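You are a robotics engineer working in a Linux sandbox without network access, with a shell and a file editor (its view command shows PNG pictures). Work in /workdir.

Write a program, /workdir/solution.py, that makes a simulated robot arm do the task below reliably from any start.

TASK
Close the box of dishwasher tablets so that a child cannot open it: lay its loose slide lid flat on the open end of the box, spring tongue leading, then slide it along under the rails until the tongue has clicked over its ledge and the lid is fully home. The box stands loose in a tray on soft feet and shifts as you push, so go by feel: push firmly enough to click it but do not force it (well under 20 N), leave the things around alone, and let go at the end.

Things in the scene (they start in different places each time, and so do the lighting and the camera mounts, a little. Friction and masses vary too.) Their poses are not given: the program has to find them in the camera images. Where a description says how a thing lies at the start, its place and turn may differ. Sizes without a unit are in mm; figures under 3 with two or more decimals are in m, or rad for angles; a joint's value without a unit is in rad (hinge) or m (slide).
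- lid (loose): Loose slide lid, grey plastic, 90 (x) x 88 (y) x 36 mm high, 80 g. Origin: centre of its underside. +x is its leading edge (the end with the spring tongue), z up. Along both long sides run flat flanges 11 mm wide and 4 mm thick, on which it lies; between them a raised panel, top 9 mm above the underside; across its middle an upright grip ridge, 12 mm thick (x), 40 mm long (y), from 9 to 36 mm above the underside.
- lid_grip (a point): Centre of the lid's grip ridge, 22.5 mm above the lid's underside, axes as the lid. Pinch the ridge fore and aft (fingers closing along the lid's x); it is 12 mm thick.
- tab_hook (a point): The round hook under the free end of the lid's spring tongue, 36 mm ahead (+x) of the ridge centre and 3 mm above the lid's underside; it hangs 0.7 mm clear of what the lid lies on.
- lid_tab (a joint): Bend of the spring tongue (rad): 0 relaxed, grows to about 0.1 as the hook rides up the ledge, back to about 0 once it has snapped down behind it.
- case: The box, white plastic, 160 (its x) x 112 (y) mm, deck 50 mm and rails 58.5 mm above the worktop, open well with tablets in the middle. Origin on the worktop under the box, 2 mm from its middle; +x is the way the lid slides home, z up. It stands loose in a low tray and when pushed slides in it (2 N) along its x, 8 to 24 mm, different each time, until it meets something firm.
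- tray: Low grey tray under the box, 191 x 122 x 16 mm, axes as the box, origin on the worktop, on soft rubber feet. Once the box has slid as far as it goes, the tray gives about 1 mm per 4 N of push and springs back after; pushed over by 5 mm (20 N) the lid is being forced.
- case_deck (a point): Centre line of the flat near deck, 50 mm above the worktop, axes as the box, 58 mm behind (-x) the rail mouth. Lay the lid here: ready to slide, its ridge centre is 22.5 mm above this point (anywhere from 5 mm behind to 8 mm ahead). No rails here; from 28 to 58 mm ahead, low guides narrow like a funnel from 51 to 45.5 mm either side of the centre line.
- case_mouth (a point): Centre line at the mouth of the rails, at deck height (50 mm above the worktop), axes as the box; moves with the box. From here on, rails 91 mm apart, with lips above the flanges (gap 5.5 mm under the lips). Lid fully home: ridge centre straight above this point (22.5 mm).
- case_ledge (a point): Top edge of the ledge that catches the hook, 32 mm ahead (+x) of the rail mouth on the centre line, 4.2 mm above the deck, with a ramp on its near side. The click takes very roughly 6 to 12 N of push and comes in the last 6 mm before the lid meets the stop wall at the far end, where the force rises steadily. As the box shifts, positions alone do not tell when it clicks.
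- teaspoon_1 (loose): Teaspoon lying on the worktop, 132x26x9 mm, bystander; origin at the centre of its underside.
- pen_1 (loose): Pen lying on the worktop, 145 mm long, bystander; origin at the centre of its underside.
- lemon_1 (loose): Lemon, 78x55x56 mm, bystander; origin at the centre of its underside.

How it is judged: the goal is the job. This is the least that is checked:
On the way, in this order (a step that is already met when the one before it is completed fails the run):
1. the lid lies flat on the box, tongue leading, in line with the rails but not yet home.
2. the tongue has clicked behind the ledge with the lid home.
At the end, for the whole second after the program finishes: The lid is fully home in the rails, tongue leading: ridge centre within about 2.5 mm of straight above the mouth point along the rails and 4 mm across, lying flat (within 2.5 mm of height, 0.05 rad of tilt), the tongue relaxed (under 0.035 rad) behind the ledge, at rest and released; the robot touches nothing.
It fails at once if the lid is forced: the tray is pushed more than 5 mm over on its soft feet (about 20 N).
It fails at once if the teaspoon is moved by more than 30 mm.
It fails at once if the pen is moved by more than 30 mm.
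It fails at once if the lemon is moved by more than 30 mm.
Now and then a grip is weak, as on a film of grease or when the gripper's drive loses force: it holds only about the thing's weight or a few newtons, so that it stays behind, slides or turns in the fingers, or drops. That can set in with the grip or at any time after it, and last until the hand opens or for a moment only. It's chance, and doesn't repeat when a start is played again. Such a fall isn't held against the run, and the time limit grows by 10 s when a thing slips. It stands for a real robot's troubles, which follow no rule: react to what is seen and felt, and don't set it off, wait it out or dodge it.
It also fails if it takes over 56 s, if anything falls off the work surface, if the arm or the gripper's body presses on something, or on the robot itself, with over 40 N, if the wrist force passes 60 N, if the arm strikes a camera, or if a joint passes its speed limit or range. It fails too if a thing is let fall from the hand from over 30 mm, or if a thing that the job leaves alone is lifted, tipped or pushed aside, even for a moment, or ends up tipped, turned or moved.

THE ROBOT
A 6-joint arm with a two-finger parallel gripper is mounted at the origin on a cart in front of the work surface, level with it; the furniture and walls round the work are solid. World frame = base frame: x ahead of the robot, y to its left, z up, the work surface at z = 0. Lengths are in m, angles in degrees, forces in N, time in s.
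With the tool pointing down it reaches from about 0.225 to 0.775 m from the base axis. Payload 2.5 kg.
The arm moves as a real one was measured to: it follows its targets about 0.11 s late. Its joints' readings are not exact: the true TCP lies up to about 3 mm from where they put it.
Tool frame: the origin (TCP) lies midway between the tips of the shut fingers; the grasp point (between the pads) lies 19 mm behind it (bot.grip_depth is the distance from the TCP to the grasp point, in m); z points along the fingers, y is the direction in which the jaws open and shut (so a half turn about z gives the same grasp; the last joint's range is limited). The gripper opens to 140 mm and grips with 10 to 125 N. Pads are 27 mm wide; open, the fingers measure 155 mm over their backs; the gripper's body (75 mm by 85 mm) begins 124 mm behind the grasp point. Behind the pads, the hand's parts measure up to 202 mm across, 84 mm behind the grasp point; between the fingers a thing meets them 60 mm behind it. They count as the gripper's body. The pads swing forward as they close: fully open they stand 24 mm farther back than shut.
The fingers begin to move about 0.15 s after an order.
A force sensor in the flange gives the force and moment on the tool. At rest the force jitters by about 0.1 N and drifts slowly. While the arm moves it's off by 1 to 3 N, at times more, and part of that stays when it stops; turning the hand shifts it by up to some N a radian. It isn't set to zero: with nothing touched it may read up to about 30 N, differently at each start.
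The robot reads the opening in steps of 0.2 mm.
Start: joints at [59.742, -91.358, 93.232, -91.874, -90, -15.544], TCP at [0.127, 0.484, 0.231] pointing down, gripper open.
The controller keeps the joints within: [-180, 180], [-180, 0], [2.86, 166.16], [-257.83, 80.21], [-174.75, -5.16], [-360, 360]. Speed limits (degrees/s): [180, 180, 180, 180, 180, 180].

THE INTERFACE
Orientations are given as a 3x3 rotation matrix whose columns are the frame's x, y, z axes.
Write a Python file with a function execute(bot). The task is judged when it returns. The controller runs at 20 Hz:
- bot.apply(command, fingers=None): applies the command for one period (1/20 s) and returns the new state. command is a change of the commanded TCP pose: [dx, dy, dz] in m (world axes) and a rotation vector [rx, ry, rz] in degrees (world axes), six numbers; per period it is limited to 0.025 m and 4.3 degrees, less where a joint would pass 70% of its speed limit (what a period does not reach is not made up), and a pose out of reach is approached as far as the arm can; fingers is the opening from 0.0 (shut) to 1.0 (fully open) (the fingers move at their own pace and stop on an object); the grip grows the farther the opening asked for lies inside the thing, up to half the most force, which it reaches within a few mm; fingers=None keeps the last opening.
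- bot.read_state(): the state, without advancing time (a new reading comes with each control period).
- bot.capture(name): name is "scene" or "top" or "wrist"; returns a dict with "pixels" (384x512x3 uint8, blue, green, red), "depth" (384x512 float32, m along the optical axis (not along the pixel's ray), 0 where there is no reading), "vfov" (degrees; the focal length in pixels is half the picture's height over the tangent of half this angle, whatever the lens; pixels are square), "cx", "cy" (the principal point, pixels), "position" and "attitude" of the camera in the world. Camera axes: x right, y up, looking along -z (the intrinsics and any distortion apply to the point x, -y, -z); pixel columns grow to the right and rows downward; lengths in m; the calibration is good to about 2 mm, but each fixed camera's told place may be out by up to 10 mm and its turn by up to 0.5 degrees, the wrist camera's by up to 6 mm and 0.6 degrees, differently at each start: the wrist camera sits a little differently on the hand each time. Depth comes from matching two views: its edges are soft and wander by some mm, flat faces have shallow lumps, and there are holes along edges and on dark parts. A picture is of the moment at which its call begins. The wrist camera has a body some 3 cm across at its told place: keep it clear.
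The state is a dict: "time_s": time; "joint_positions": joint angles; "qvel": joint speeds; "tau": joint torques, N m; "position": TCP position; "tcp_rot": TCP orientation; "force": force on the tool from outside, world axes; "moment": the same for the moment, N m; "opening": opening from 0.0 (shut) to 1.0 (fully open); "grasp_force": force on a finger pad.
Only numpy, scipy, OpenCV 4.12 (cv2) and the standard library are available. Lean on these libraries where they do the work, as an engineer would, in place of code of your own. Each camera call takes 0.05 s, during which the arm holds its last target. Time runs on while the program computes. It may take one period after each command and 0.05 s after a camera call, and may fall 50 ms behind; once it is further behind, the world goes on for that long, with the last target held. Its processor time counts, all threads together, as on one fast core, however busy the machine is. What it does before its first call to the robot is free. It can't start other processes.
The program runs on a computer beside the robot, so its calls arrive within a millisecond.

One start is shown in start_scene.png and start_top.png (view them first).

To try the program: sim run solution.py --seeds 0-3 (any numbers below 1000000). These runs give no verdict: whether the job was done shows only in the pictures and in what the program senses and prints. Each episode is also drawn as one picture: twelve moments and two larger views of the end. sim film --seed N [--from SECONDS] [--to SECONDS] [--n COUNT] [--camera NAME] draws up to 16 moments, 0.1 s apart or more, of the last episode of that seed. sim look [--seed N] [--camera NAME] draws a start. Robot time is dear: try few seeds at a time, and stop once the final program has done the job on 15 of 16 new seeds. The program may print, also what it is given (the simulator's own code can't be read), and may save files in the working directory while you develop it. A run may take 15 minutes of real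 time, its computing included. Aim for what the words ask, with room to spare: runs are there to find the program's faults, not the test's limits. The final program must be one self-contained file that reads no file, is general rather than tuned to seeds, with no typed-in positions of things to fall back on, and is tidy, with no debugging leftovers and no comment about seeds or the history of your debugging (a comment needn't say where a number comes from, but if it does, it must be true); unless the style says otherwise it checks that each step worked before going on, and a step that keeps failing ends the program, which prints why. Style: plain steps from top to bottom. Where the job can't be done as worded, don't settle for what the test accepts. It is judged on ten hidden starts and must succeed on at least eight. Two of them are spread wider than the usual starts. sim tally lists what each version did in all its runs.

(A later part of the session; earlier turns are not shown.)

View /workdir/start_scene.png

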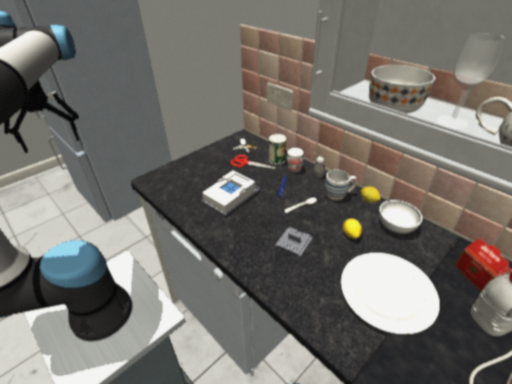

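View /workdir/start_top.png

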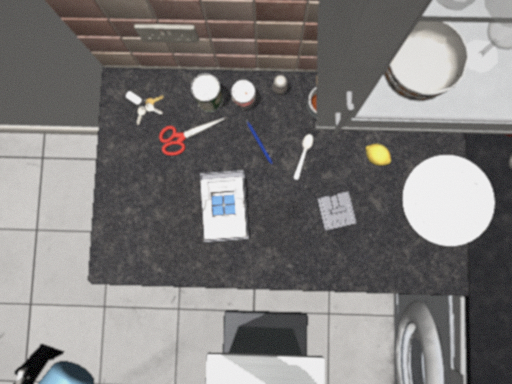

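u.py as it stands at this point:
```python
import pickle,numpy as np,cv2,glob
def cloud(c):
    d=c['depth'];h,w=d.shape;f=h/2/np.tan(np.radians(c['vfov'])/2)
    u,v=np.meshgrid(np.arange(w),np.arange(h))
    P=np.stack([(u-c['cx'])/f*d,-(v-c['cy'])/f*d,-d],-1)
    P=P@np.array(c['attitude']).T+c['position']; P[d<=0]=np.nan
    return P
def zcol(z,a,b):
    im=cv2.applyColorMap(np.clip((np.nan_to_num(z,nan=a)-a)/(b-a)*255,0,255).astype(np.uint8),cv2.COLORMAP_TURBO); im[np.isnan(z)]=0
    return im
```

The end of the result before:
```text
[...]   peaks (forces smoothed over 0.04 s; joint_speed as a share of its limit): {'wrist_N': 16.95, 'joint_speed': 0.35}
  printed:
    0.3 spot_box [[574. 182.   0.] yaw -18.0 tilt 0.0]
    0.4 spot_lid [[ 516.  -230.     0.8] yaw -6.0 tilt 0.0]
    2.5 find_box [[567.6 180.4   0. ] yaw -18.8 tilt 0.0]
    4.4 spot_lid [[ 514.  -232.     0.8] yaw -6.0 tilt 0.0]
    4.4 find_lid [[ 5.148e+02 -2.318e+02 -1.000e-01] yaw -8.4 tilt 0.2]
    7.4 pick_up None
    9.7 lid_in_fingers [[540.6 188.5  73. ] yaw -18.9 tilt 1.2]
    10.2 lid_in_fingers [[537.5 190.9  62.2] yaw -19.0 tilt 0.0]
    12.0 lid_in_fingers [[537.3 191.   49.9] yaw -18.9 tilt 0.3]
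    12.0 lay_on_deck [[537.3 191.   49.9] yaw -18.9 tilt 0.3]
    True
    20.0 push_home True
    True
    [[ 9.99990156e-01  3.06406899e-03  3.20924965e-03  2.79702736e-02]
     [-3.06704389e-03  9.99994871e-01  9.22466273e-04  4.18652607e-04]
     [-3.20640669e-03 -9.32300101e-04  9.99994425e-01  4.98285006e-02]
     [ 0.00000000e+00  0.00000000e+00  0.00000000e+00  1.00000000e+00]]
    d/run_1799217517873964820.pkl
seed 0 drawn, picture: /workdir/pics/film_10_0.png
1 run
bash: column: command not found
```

```bash
cd /workdir; grep ' P ' out.txt | paste - - - ; cat > f.py <<'E'
from u import *
import sys
S,C=pickle.load(open(sys.argv[1] if len(sys.argv)>1 else sorted(glob.glob('d/run_*'))[-1],'rb'))
o=[np.vstack([c['pixels'],zcol(cloud(c)[...,2],0,.1)]) for c in C[1:]]
while len(o)%3:o.append(o[0]*0)
cv2.imwrite('m.png',np.vstack([np.hstack(o[i:i+3]) for i in range(0,len(o),3)]))
E
python3 f.py; python3 -c "
from u import *
S,C=pickle.load(open(sorted(glob.glob('d/run_*'))[-1],'rb'))
for s in S:
  if 5.6<s['time_s']<12.6:print(round(s['time_s'],2),(s['position']*1000).round(1),(s['force']-S[0]['force']).round(1),round(s['opening']*140,1),round(s['grasp_force'],1))"
```

View /workdir/m.png

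View /workdir/pics/film_10_0.png

```text
    P 0.0 -0.0 [ 0. -0.] 30.0	    P 1.3 -0.1 [ 0.2 -0. ] 30.0	    P 2.5 0.1 [ 0.2 -0.1] 30.0
    P 3.8 -0.2 [ 0.  -0.4] 30.0	    P 5.0 0.1 [-0.1  0.1] 30.0	    P 6.3 -0.6 [ 0.7 -0.5] 30.0
    P 7.5 -0.4 [-0.2 -0.3] 30.0	    P 8.8 -0.3 [-0.3 -0.2] 30.0	    P 10.0 -0.4 [-0.9 -0.3] 30.0
    P 11.3 -0.7 [-0.4 -0.3] 30.0	    P 12.5 -0.7 [-0.4 -0.3] 30.0	    P 13.8 -0.4 [ 0.3 -0.7] 30.0
    P 15.0 -0.8 [-0.2 -0.5] 30.0	    P 16.3 -0.2 [-0.3  0. ] 30.0	    P 17.5 0.0 [-0.6 -0.7] 30.0
    P 18.8 -0.3 [-1.2 -1.1] 30.0	    P 20.0 0.2 [-0.7  0. ] 30.0	    P 21.3 0.7 [-0.5 -0.4] 30.0
    P 22.5 1.0 [0. 0.] 30.0	    P 23.8 0.5 [-0.  -0.3] 30.0	    P 25.0 0.3 [ 0.1 -0.6] 30.0
    P 26.3 -0.2 [-0.5 -0.4] 30.0	    P 27.5 -0.1 [-0.8 -1. ] 30.0	    P 28.8 -0.5 [-0.5 -0.6] 30.0
    P 30.0 -0.5 [-0.2 -0.5] 30.0	    P 31.3 -0.4 [-0.5 -0.2] 30.0	    P 32.5 0.0 [-0.1  0.1] 30.0
    P 33.8 0.6 [0.  0.1] 30.0	    P 35.0 1.2 [-0.4 -0.1] 30.0	    P 36.3 0.1 [0.4 0. ] 30.0
    P 37.5 0.5 [ 0.3 -0.4] 30.0	    P 38.8 0.4 [-0.1  0.3] 30.0	    P 40.0 0.3 [ 0.4 -0.4] 30.0
    P 41.3 -0.1 [-0.2 -0.4] 30.0	    P 42.5 0.0 [-0.2 -0.1] 30.0	    P 43.8 0.1 [-0.2 -0.3] 30.0
    P 45.0 -0.3 [-0.3 -0.5] 30.0	    P 46.3 -0.8 [-0.9 -0.5] 30.0	    P 47.5 -0.1 [-0.7 -0.5] 30.0
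    P 48.8 -0.1 [-0. -0.] 30.0	    P 50.0 0.2 [-0.7 -0.5] 30.0	    P 50.4 -0.4 [-0.3 -0.6] 30.0
    P 50.8 -0.5 [-0.5 -1. ] 30.0	    P 51.2 -0.5 [-0.3 -0.8] 30.0	    P 51.6 0.2 [-0.5 -0.7] 30.0
    P 52.0 0.1 [-0.4 -0.6] 30.0	    P 52.4 0.2 [-0.6 -0.3] 30.0	    P 52.8 0.4 [-0.6 -0.3] 30.0
    P 53.2 0.4 [-0.3 -0.6] 30.0	    P 53.6 0.6 [-0.4 -0.5] 30.0	    P 54.0 0.3 [-0.6  0.2] 30.0
    P 54.4 0.5 [-0.   0.1] 30.0	    P 54.8 1.3 [-0.7 -0.1] 30.0	    P 55.2 0.7 [-1.   0.2] 30.0
    P 55.6 0.7 [-0.4  0.4] 30.0	    P 56.0 0.8 [-0.8  0.3] 30.0	    P 56.4 1.6 [-0.9  0.5] 30.0
    P 56.8 1.7 [-0.8  0.3] 30.0	    P 57.2 1.6 [-0.4  0.4] 30.0	    P 57.6 1.6 [-1.1  0.3] 30.0
    P 58.0 1.7 [-1.4 -0.1] 30.0	    P 58.4 1.3 [-1.4  0.5] 30.0	    P 58.8 0.7 [-0.8  0. ] 30.0
    P 59.2 1.2 [-0.2  0.5] 30.0	    P 59.6 0.8 [-0.3  0.1] 30.0	    P 60.0 1.5 [-0.1 -0.1] 30.0
    P 60.4 1.8 [-0.3  0.4] 30.0	    P 60.8 1.7 [-0.2  0.2] 30.0	    P 61.2 1.8 [0.3 0.3] 30.0
    P 61.6 1.7 [0.1 0.5] 30.0	    P 62.0 2.0 [-0.3  0.3] 30.0	    P 62.4 1.4 [0.2 0.6] 30.0
    P 62.8 1.9 [-0.3  0.1] 30.0	    P 63.2 1.6 [-0.4  0.1] 30.0	    P 63.6 1.6 [-0.4  0.6] 30.0
    P 64.0 1.6 [-0.6  0.4] 30.0	    P 64.4 2.2 [-0.6  0.9] 30.0	    P 64.8 2.3 [-1.   0.5] 30.0
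    P 65.2 1.8 [-0.5  0.3] 30.0	    P 65.6 1.5 [-0.1  0.1] 30.0	    P 66.0 1.8 [0.1 0.5] 30.0
    P 66.4 1.6 [-0.3  0.7] 30.0	    P 66.8 2.8 [-0.   0.7] 30.0	    P 67.2 3.6 [-0.2  1. ] 30.0
    P 67.6 4.4 [-0.1  1.5] 30.0	    P 67.8 4.4 [-0.3  1.8] 30.0	    P 68.1 5.2 [-0.2  2.3] 30.0
    P 68.3 5.0 [-0.4  2.6] 30.0	    P 68.6 5.5 [-1.   2.6] 30.0	    P 68.8 5.8 [-1.  3.] 30.0
    P 68.9 6.1 [-0.8  3.3] 30.0	    P 69.1 6.2 [-0.2  3.5] 30.0	    P 69.2 6.8 [-1.   3.4] 30.0
    P 69.4 6.7 [-0.8  3.6] 30.0	    P 69.5 7.8 [-0.7  3.6] 30.0	    P 69.7 7.6 [-1.1  3.7] 30.0
    P 69.8 7.6 [-0.9  3.6] 30.0	    P 70.0 8.3 [-1.3  4.1] 30.0	    P 70.1 8.4 [-1.2  4.2] 30.0
    P 70.3 0.4 [-0.8 -1.4] 30.0	    P 70.7 -0.5 [-0.5 -1.5] 30.0	    P 71.1 0.4 [-1.  -1.6] 30.0
    P 71.5 1.4 [-1.1 -1.1] 30.0	    P 71.9 1.2 [-0.5 -1. ] 30.0	    P 72.3 0.5 [-0.3 -1.4] 30.0
    P 72.7 0.2 [ 0.2 -0.8] 30.0	    P 73.1 0.3 [ 0.2 -1.5] 30.0	    P 73.5 0.0 [ 0.2 -1.1] 30.0
    P 73.9 -0.2 [ 0.1 -0.7] 30.0	    P 74.3 -0.4 [ 0.2 -0.3] 30.0	    P 74.7 -0.8 [ 0.  -0.2] 30.0
    P 75.1 -0.8 [-0.2 -0.4] 30.0	    P 75.5 -0.7 [ 0.1 -0.3] 30.0	    P 75.9 0.3 [-0.1 -0.6] 30.0
    P 76.3 1.4 [-0.6  0.1] 30.0	    P 76.7 1.3 [-0.5  0.6] 30.0	    P 77.1 2.8 [-1.   0.6] 30.0
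    P 77.5 3.5 [-1.   1.3] 30.0	    P 77.8 4.9 [-1.4  2. ] 30.0	    P 78.1 5.6 [-1.7  2.8] 30.0
    P 78.2 6.3 [-1.3  3.5] 30.0	    P 78.4 7.2 [-1.7  4. ] 30.0	    P 78.5 7.6 [-1.4  3.5] 30.0
    P 78.7 7.8 [-1.7  3.9] 30.0	    P 78.8 8.0 [-1.3  3.5] 30.0	    P 79.0 8.9 [-1.6  3.5] 30.0
    P 79.1 9.0 [-1.9  4.3] 30.0	    P 79.3 9.2 [-2.   4.2] 30.0	    P 79.4 9.5 [-2.   4.5] 30.0
    P 79.6 10.0 [-2.7  4.9] 30.0	    P 79.7 9.8 [-2.3  5.1] 30.0	    P 79.9 10.3 [-2.2  5.4] 30.0
    P 80.0 10.6 [-2.2  5.5] 30.0	    P 80.2 11.3 [-2.4  5.9] 30.0	    P 80.3 11.9 [-2.1  6.2] 30.0
    P 80.5 12.5 [-2.5  6.2] 30.0	    P 80.6 11.8 [-1.4  5.2] 30.0	    P 80.8 13.1 [-2.7  5.5] 30.0
    P 80.9 13.5 [-2.3  6.2] 30.0	    P 81.1 13.8 [-2.3  6.3] 30.0	    P 81.2 14.0 [-2.3  6.3] 30.0
    P 81.4 14.1 [-2.  7.] 30.0		
5.63 [ 515.1 -231.9   43.9] [-1.8  0.5  0.1] 45.0 0.0
5.68 [ 515.  -231.9   38. ] [-0.9 -0.3  0.3] 45.0 0.0
5.73 [ 514.9 -231.9   32.2] [-0.5 -0.4  1.2] 45.0 0.0
5.78 [ 514.9 -231.8   26.9] [-1.  -0.4 -0.2] 45.0 0.0
5.83 [ 514.8 -231.8   22.4] [-0.9  0.2 -1. ] 45.0 0.0
5.88 [ 514.7 -231.8   19. ] [-0.7 -0.5 -0.2] 45.0 0.0
5.93 [ 514.8 -231.8   16.7] [-0.7  0.  -0.7] 45.0 0.0
5.98 [ 514.7 -231.7   15.6] [-1.3  0.1 -0.1] 45.0 0.0
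6.03 [ 514.8 -231.8   15.1] [-1.   0.3 -0.2] 45.0 0.0
6.08 [ 514.8 -231.8   15. ] [-1.1  0.5 -0.4] 45.0 0.0
6.13 [ 514.8 -231.8   14.9] [-1.3  0.3 -0.2] 45.0 0.0
6.18 [ 514.8 -231.8   14.9] [-1.2  0.4 -0.2] 45.0 0.0
6.23 [ 514.9 -231.8   14.9] [-1.2  0.4 -0. ] 45.0 0.0
6.28 [ 514.9 -231.8   14.9] [-1.5  0.4 -0.5] 45.0 0.0
6.33 [ 514.9 -231.8   14.9] [-0.9  0.3 -0.4] 35.0 0.0
6.38 [ 514.9 -231.8   14.9] [-1.1  0.5 -0.4] 22.6 0.0
6.43 [ 514.9 -231.8   14.9] [-5.2  2.4 17. ] 10.6 27.8
6.48 [ 515.  -231.9   15.2] [-1.1  0.5  2.4] 9.0 63.0
6.53 [ 515.1 -232.    15.2] [-1.   0.4  2.7] 9.0 63.0
6.58 [ 515.  -231.9   15.2] [-0.5  0.2  0.6] 9.0 62.8
6.63 [ 514.8 -231.8   15.5] [-1.4  0.6 -1.9] 9.0 62.6
6.68 [ 514.6 -231.6   17.3] [-0.6  0.5 -2.6] 9.0 62.6
6.73 [ 514.5 -231.6   21.1] [-1.1 -0.3 -2.6] 9.0 62.6
6.78 [ 514.5 -231.6   27.1] [-2.  -0.3 -2.3] 9.0 62.6
6.83 [ 514.6 -231.7   34.9] [-1.  -0.1 -2.4] 9.0 62.6
6.88 [ 514.7 -231.7   44. ] [-0.3  0.2 -0.8] 9.0 62.6
6.93 [ 514.8 -231.8   53.9] [-1.1  0.2 -0.9] 9.0 62.6
6.98 [ 514.9 -231.9   63.8] [-1.4  0.3 -1. ] 9.0 62.6
7.03 [ 515.  -232.    73.1] [-0.5 -0.9 -0.7] 9.0 62.6
7.08 [ 515.1 -232.    81.2] [-0.8  0.2 -0.2] 9.0 62.6
7.13 [ 515.1 -232.    87.5] [-1.5  0.4  0.7] 9.0 62.6
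7.18 [ 515.2 -232.    91.5] [-1.2  0.6  0.1] 9.0 62.6
7.23 [ 515.1 -232.    93.5] [-0.7  0.7 -1. ] 9.0 62.6
7.28 [ 515.  -231.9   94.3] [-0.4  0.3 -1.4] 9.0 62.6
7.33 [ 514.9 -231.9   94.6] [-0.9 -0.  -1.9] 11.5 13.2
7.38 [ 514.9 -231.8   94.7] [-0.5 -0.5 -1.3] 11.6 6.8
7.43 [ 514.9 -231.8   94.7] [-0.6 -0.6 -1.8] 8.1 67.7
7.48 [ 514.8 -231.5   94.7] [-0.4 -0.6 -1.8] 8.1 67.6
7.53 [ 514.9 -230.5   94.7] [-0.4 -0.4 -1.5] 8.1 67.6
7.58 [ 515.  -228.4   94.6] [-0.3 -0.7 -1.6] 8.1 67.6
7.63 [ 515.1 -225.1   94.6] [-1.3 -0.6 -1.4] 8.1 67.6
7.68 [ 515.4 -220.5   94.6] [-1.7 -0.9 -0.9] 8.1 67.6
7.73 [ 515.7 -214.6   94.6] [-1.2 -0.1 -1.2] 8.1 67.6
7.78 [ 516.1 -207.5   94.7] [-0.8 -0.1 -1.7] 8.1 67.6
7.83 [ 516.6 -199.1   94.7] [-1.  -0.4 -0.5] 8.1 67.6
7.88 [ 517.2 -189.6   94.7] [-1.3 -0.7 -0.5] 8.1 67.6
7.93 [ 517.8 -179.    94.7] [-0.8  0.4 -0.9] 8.1 67.6
7.98 [ 518.4 -167.4   94.7] [-1.5 -1.  -1. ] 8.1 67.6
8.03 [ 519.1 -154.8   94.7] [-0.7 -1.2 -1.4] 8.1 67.6
8.08 [ 519.9 -141.3   94.7] [-0.6  0.  -0.9] 8.1 67.6
8.13 [ 520.7 -127.1   94.8] [-1.  -1.1 -1.5] 8.1 67.6
8.18 [ 521.5 -112.2   94.8] [-0.7 -0.4 -0.8] 8.1 67.6
8.23 [522.4 -96.6  94.8] [-0.7 -1.  -0.3] 8.1 67.6
8.28 [523.2 -80.6  94.8] [-0.2 -0.2 -1.3] 8.1 67.6
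8.33 [524.1 -64.2  94.8] [-0.1 -2.  -0.3] 8.1 67.6
8.38 [525.1 -47.5  94.9] [-1.2 -0.1 -0.3] 8.1 67.7
8.43 [525.9 -30.7  94.9] [-0.9 -1.2 -1. ] 8.1 67.7
8.48 [526.8 -13.8  94.9] [-0.3 -0.7 -0.3] 8.1 67.7
8.53 [527.7   3.1  94.9] [ 0.2  1.2 -1.7] 8.1 67.7
8.58 [528.6  19.8  94.9] [ 0.1 -0.1 -2.2] 8.1 67.7
8.63 [529.5  36.3  94.9] [ 0.1 -1.1 -1.9] 8.1 67.7
8.68 [530.3  52.4  94.9] [-0.1 -0.5 -2. ] 8.1 67.7
8.73 [531.1  68.   95. ] [ 1.5  0.4 -0.8] 8.1 67.7
8.78 [531.9  83.1  95. ] [ 1.4  0.1 -0.8] 8.1 67.7
8.83 [532.6  97.5  95. ] [-0.   0.1 -1.4] 8.1 67.7
8.88 [533.3 111.1  95. ] [ 0.1  0.3 -1.7] 8.1 67.7
8.93 [534.  123.8  95. ] [-1.3  0.  -1.1] 8.1 67.7
8.98 [534.6 135.7  95. ] [-0.1 -0.  -0.2] 8.1 67.7
9.03 [535.1 146.5  95. ] [ 0.7 -0.7  0. ] 8.1 67.7
9.08 [535.6 156.2  95. ] [-0.5 -0.1 -0.6] 8.1 67.7
9.13 [536.  164.8  95. ] [ 0.6  0.4 -0.7] 8.1 67.7
9.18 [536.3 172.2  95. ] [ 0.5 -0.1 -0.5] 8.1 67.7
9.23 [536.6 178.3  95. ] [ 0.2  0.5 -1.4] 8.1 67.7
9.28 [536.9 183.2  95.1] [ 1.   0.2 -0.6] 8.1 67.7
9.33 [537.  186.7  95. ] [ 1.2  0.7 -1.4] 8.1 67.7
9.38 [537.1 188.9  95. ] [ 1.2  0.6 -1.7] 8.1 67.7
9.43 [537.2 190.   95. ] [ 0.4 -0.3 -1.4] 8.1 67.7
9.48 [537.2 190.5  95. ] [ 0.8 -0.6 -1.5] 8.1 67.7
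9.53 [537.2 190.6  95. ] [ 1.  -0.9 -1.8] 8.1 67.7
9.7 [537.3 190.7  95. ] [ 0.7 -1.  -1.2] 8.1 67.7
9.75 [537.2 190.8  94.6] [ 0.8 -1.2 -0.8] 8.1 67.7
9.8 [536.9 191.   93.3] [ 1.3 -0.4 -0.3] 8.1 67.7
9.85 [536.1 191.5  90.9] [ 1.3 -0.2  0.2] 8.1 67.7
9.9 [535.1 191.9  88.1] [ 0.  -0.2 -0.8] 8.1 67.7
9.95 [534.3 192.2  85.9] [ 0.3 -0.6 -1. ] 8.1 67.7
10.0 [533.8 192.4  84.7] [ 0.3 -0.9 -1.3] 8.1 67.7
10.05 [533.7 192.5  84.3] [ 0.  -0.3 -1.2] 8.1 67.7
10.1 [533.7 192.5  84.1] [ 0.4 -0.3 -0.5] 8.1 67.7
10.15 [533.7 192.5  84. ] [ 0.7 -0.1 -0.7] 8.1 67.7
10.25 [533.7 192.5  83.9] [ 0.3 -0.2 -0. ] 8.1 67.7
10.3 [533.8 192.6  83.6] [ 0.9 -0.4  0.3] 8.1 67.7
10.35 [533.8 192.5  82.4] [ 0.5 -0.7  0. ] 8.1 67.7
10.4 [533.7 192.5  80.2] [ 0.6  0.4 -0.4] 8.1 67.7
10.45 [533.6 192.4  77.7] [ 0.6  0.6 -1.5] 8.1 67.7
10.5 [533.6 192.4  75.7] [ 0.7  0.2 -0.9] 8.1 67.7
10.55 [533.4 192.4  74.5] [ 0.5  0.1 -1. ] 8.1 67.7
10.6 [533.4 192.4  74. ] [ 1.  -0.1 -0.3] 8.1 67.7
10.65 [533.5 192.4  73.9] [ 0.8 -0.1 -0.3] 8.1 67.7
10.7 [533.5 192.4  73.8] [ 1.  -0.1 -0.5] 8.1 67.7
10.75 [533.5 192.4  73.8] [ 0.3 -0.  -0.4] 8.1 67.7
10.8 [533.5 192.4  73.8] [ 0.7 -0.1 -0.5] 8.1 67.7
10.85 [533.5 192.4  73.8] [ 0.6 -0.1 -0.4] 8.1 67.7
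10.9 [533.5 192.4  73.8] [ 0.8 -0.  -0. ] 8.1 67.7
10.95 [533.5 192.4  73.7] [ 0.8 -0.2 -0.4] 8.1 67.7
11.0 [533.5 192.4  73.5] [ 1.1 -0.1 -0.9] 8.1 67.7
11.05 [533.5 192.4  73.3] [ 0.9 -0.2 -0.6] 8.1 67.7
11.1 [533.5 192.4  73.1] [ 0.6 -0.7 -0.7] 8.1 67.7
11.15 [533.5 192.3  72.8] [ 0.4 -0.3 -1.1] 8.1 67.7
11.2 [533.5 192.4  72.6] [ 0.5 -0.3 -1. ] 8.1 67.7
11.25 [533.5 192.4  72.3] [ 0.3 -0.5 -1.1] 8.1 67.7
11.3 [533.5 192.4  72.1] [ 0.1 -0.5 -0.9] 8.1 67.7
11.35 [533.6 192.4  71.9] [-0.  -0.1  0.6] 8.1 67.9
11.4 [533.6 192.4  71.7] [-0.2 -0.2  3. ] 8.1 68.1
11.45 [533.7 192.4  71.6] [-0.5  0.   4.4] 8.1 68.3
11.5 [533.7 192.4  71.7] [-0.4 -0.1  2.8] 8.1 68.2
11.55 [533.7 192.4  71.7] [0.2 0.1 2.1] 8.1 68.1
11.6 [533.7 192.4  71.8] [-0.2 -0.2  1.7] 8.1 68.0
11.65 [533.7 192.4  71.8] [-0.1  0.1  1.9] 8.1 68.0
11.7 [533.7 192.4  71.8] [-0.  -0.2  1.4] 8.1 68.0
11.75 [533.7 192.4  71.8] [ 0.1 -0.4  1.7] 8.1 68.0
11.8 [533.6 192.4  71.7] [ 0.7  0.  -0. ] 18.1 0.0
11.85 [533.6 192.4  71.7] [ 0.3 -0.2 -0.1] 28.9 0.0
11.9 [533.6 192.4  71.7] [ 0.6 -0.2 -0.4] 30.0 0.0
11.95 [533.6 192.4  71.6] [ 0.6 -0.2 -0.5] 30.0 0.0
12.05 [533.6 192.4  71.6] [-0.1 -0.2 -0.1] 30.0 0.0
12.1 [534.  192.2  71.3] [-0.2 -0.5  0.2] 30.0 0.0
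12.15 [534.9 191.8  70.3] [ 1.2 -0.4  0. ] 30.0 0.0
12.2 [536.1 191.4  69.2] [1.1 0.1 0. ] 30.0 0.0
12.25 [536.8 191.2  68.5] [ 0.7  0.6 -0. ] 30.0 0.0
12.3 [537.1 191.1  68.1] [-0.   0.5 -0.3] 30.0 0.0
12.35 [537.2 191.   67.9] [0.3 0.4 0.2] 30.0 0.0
12.4 [537.3 191.   67.9] [-0.2  0.4  0.5] 30.0 0.0
12.45 [537.2 191.   67.9] [-0.1  0.2  0.4] 30.0 0.0
12.5 [537.3 191.   67.9] [0.3 0.3 0.5] 30.0 0.0
12.55 [537.3 191.   67.9] [0.1 0.3 0.5] 30.0 0.0
```

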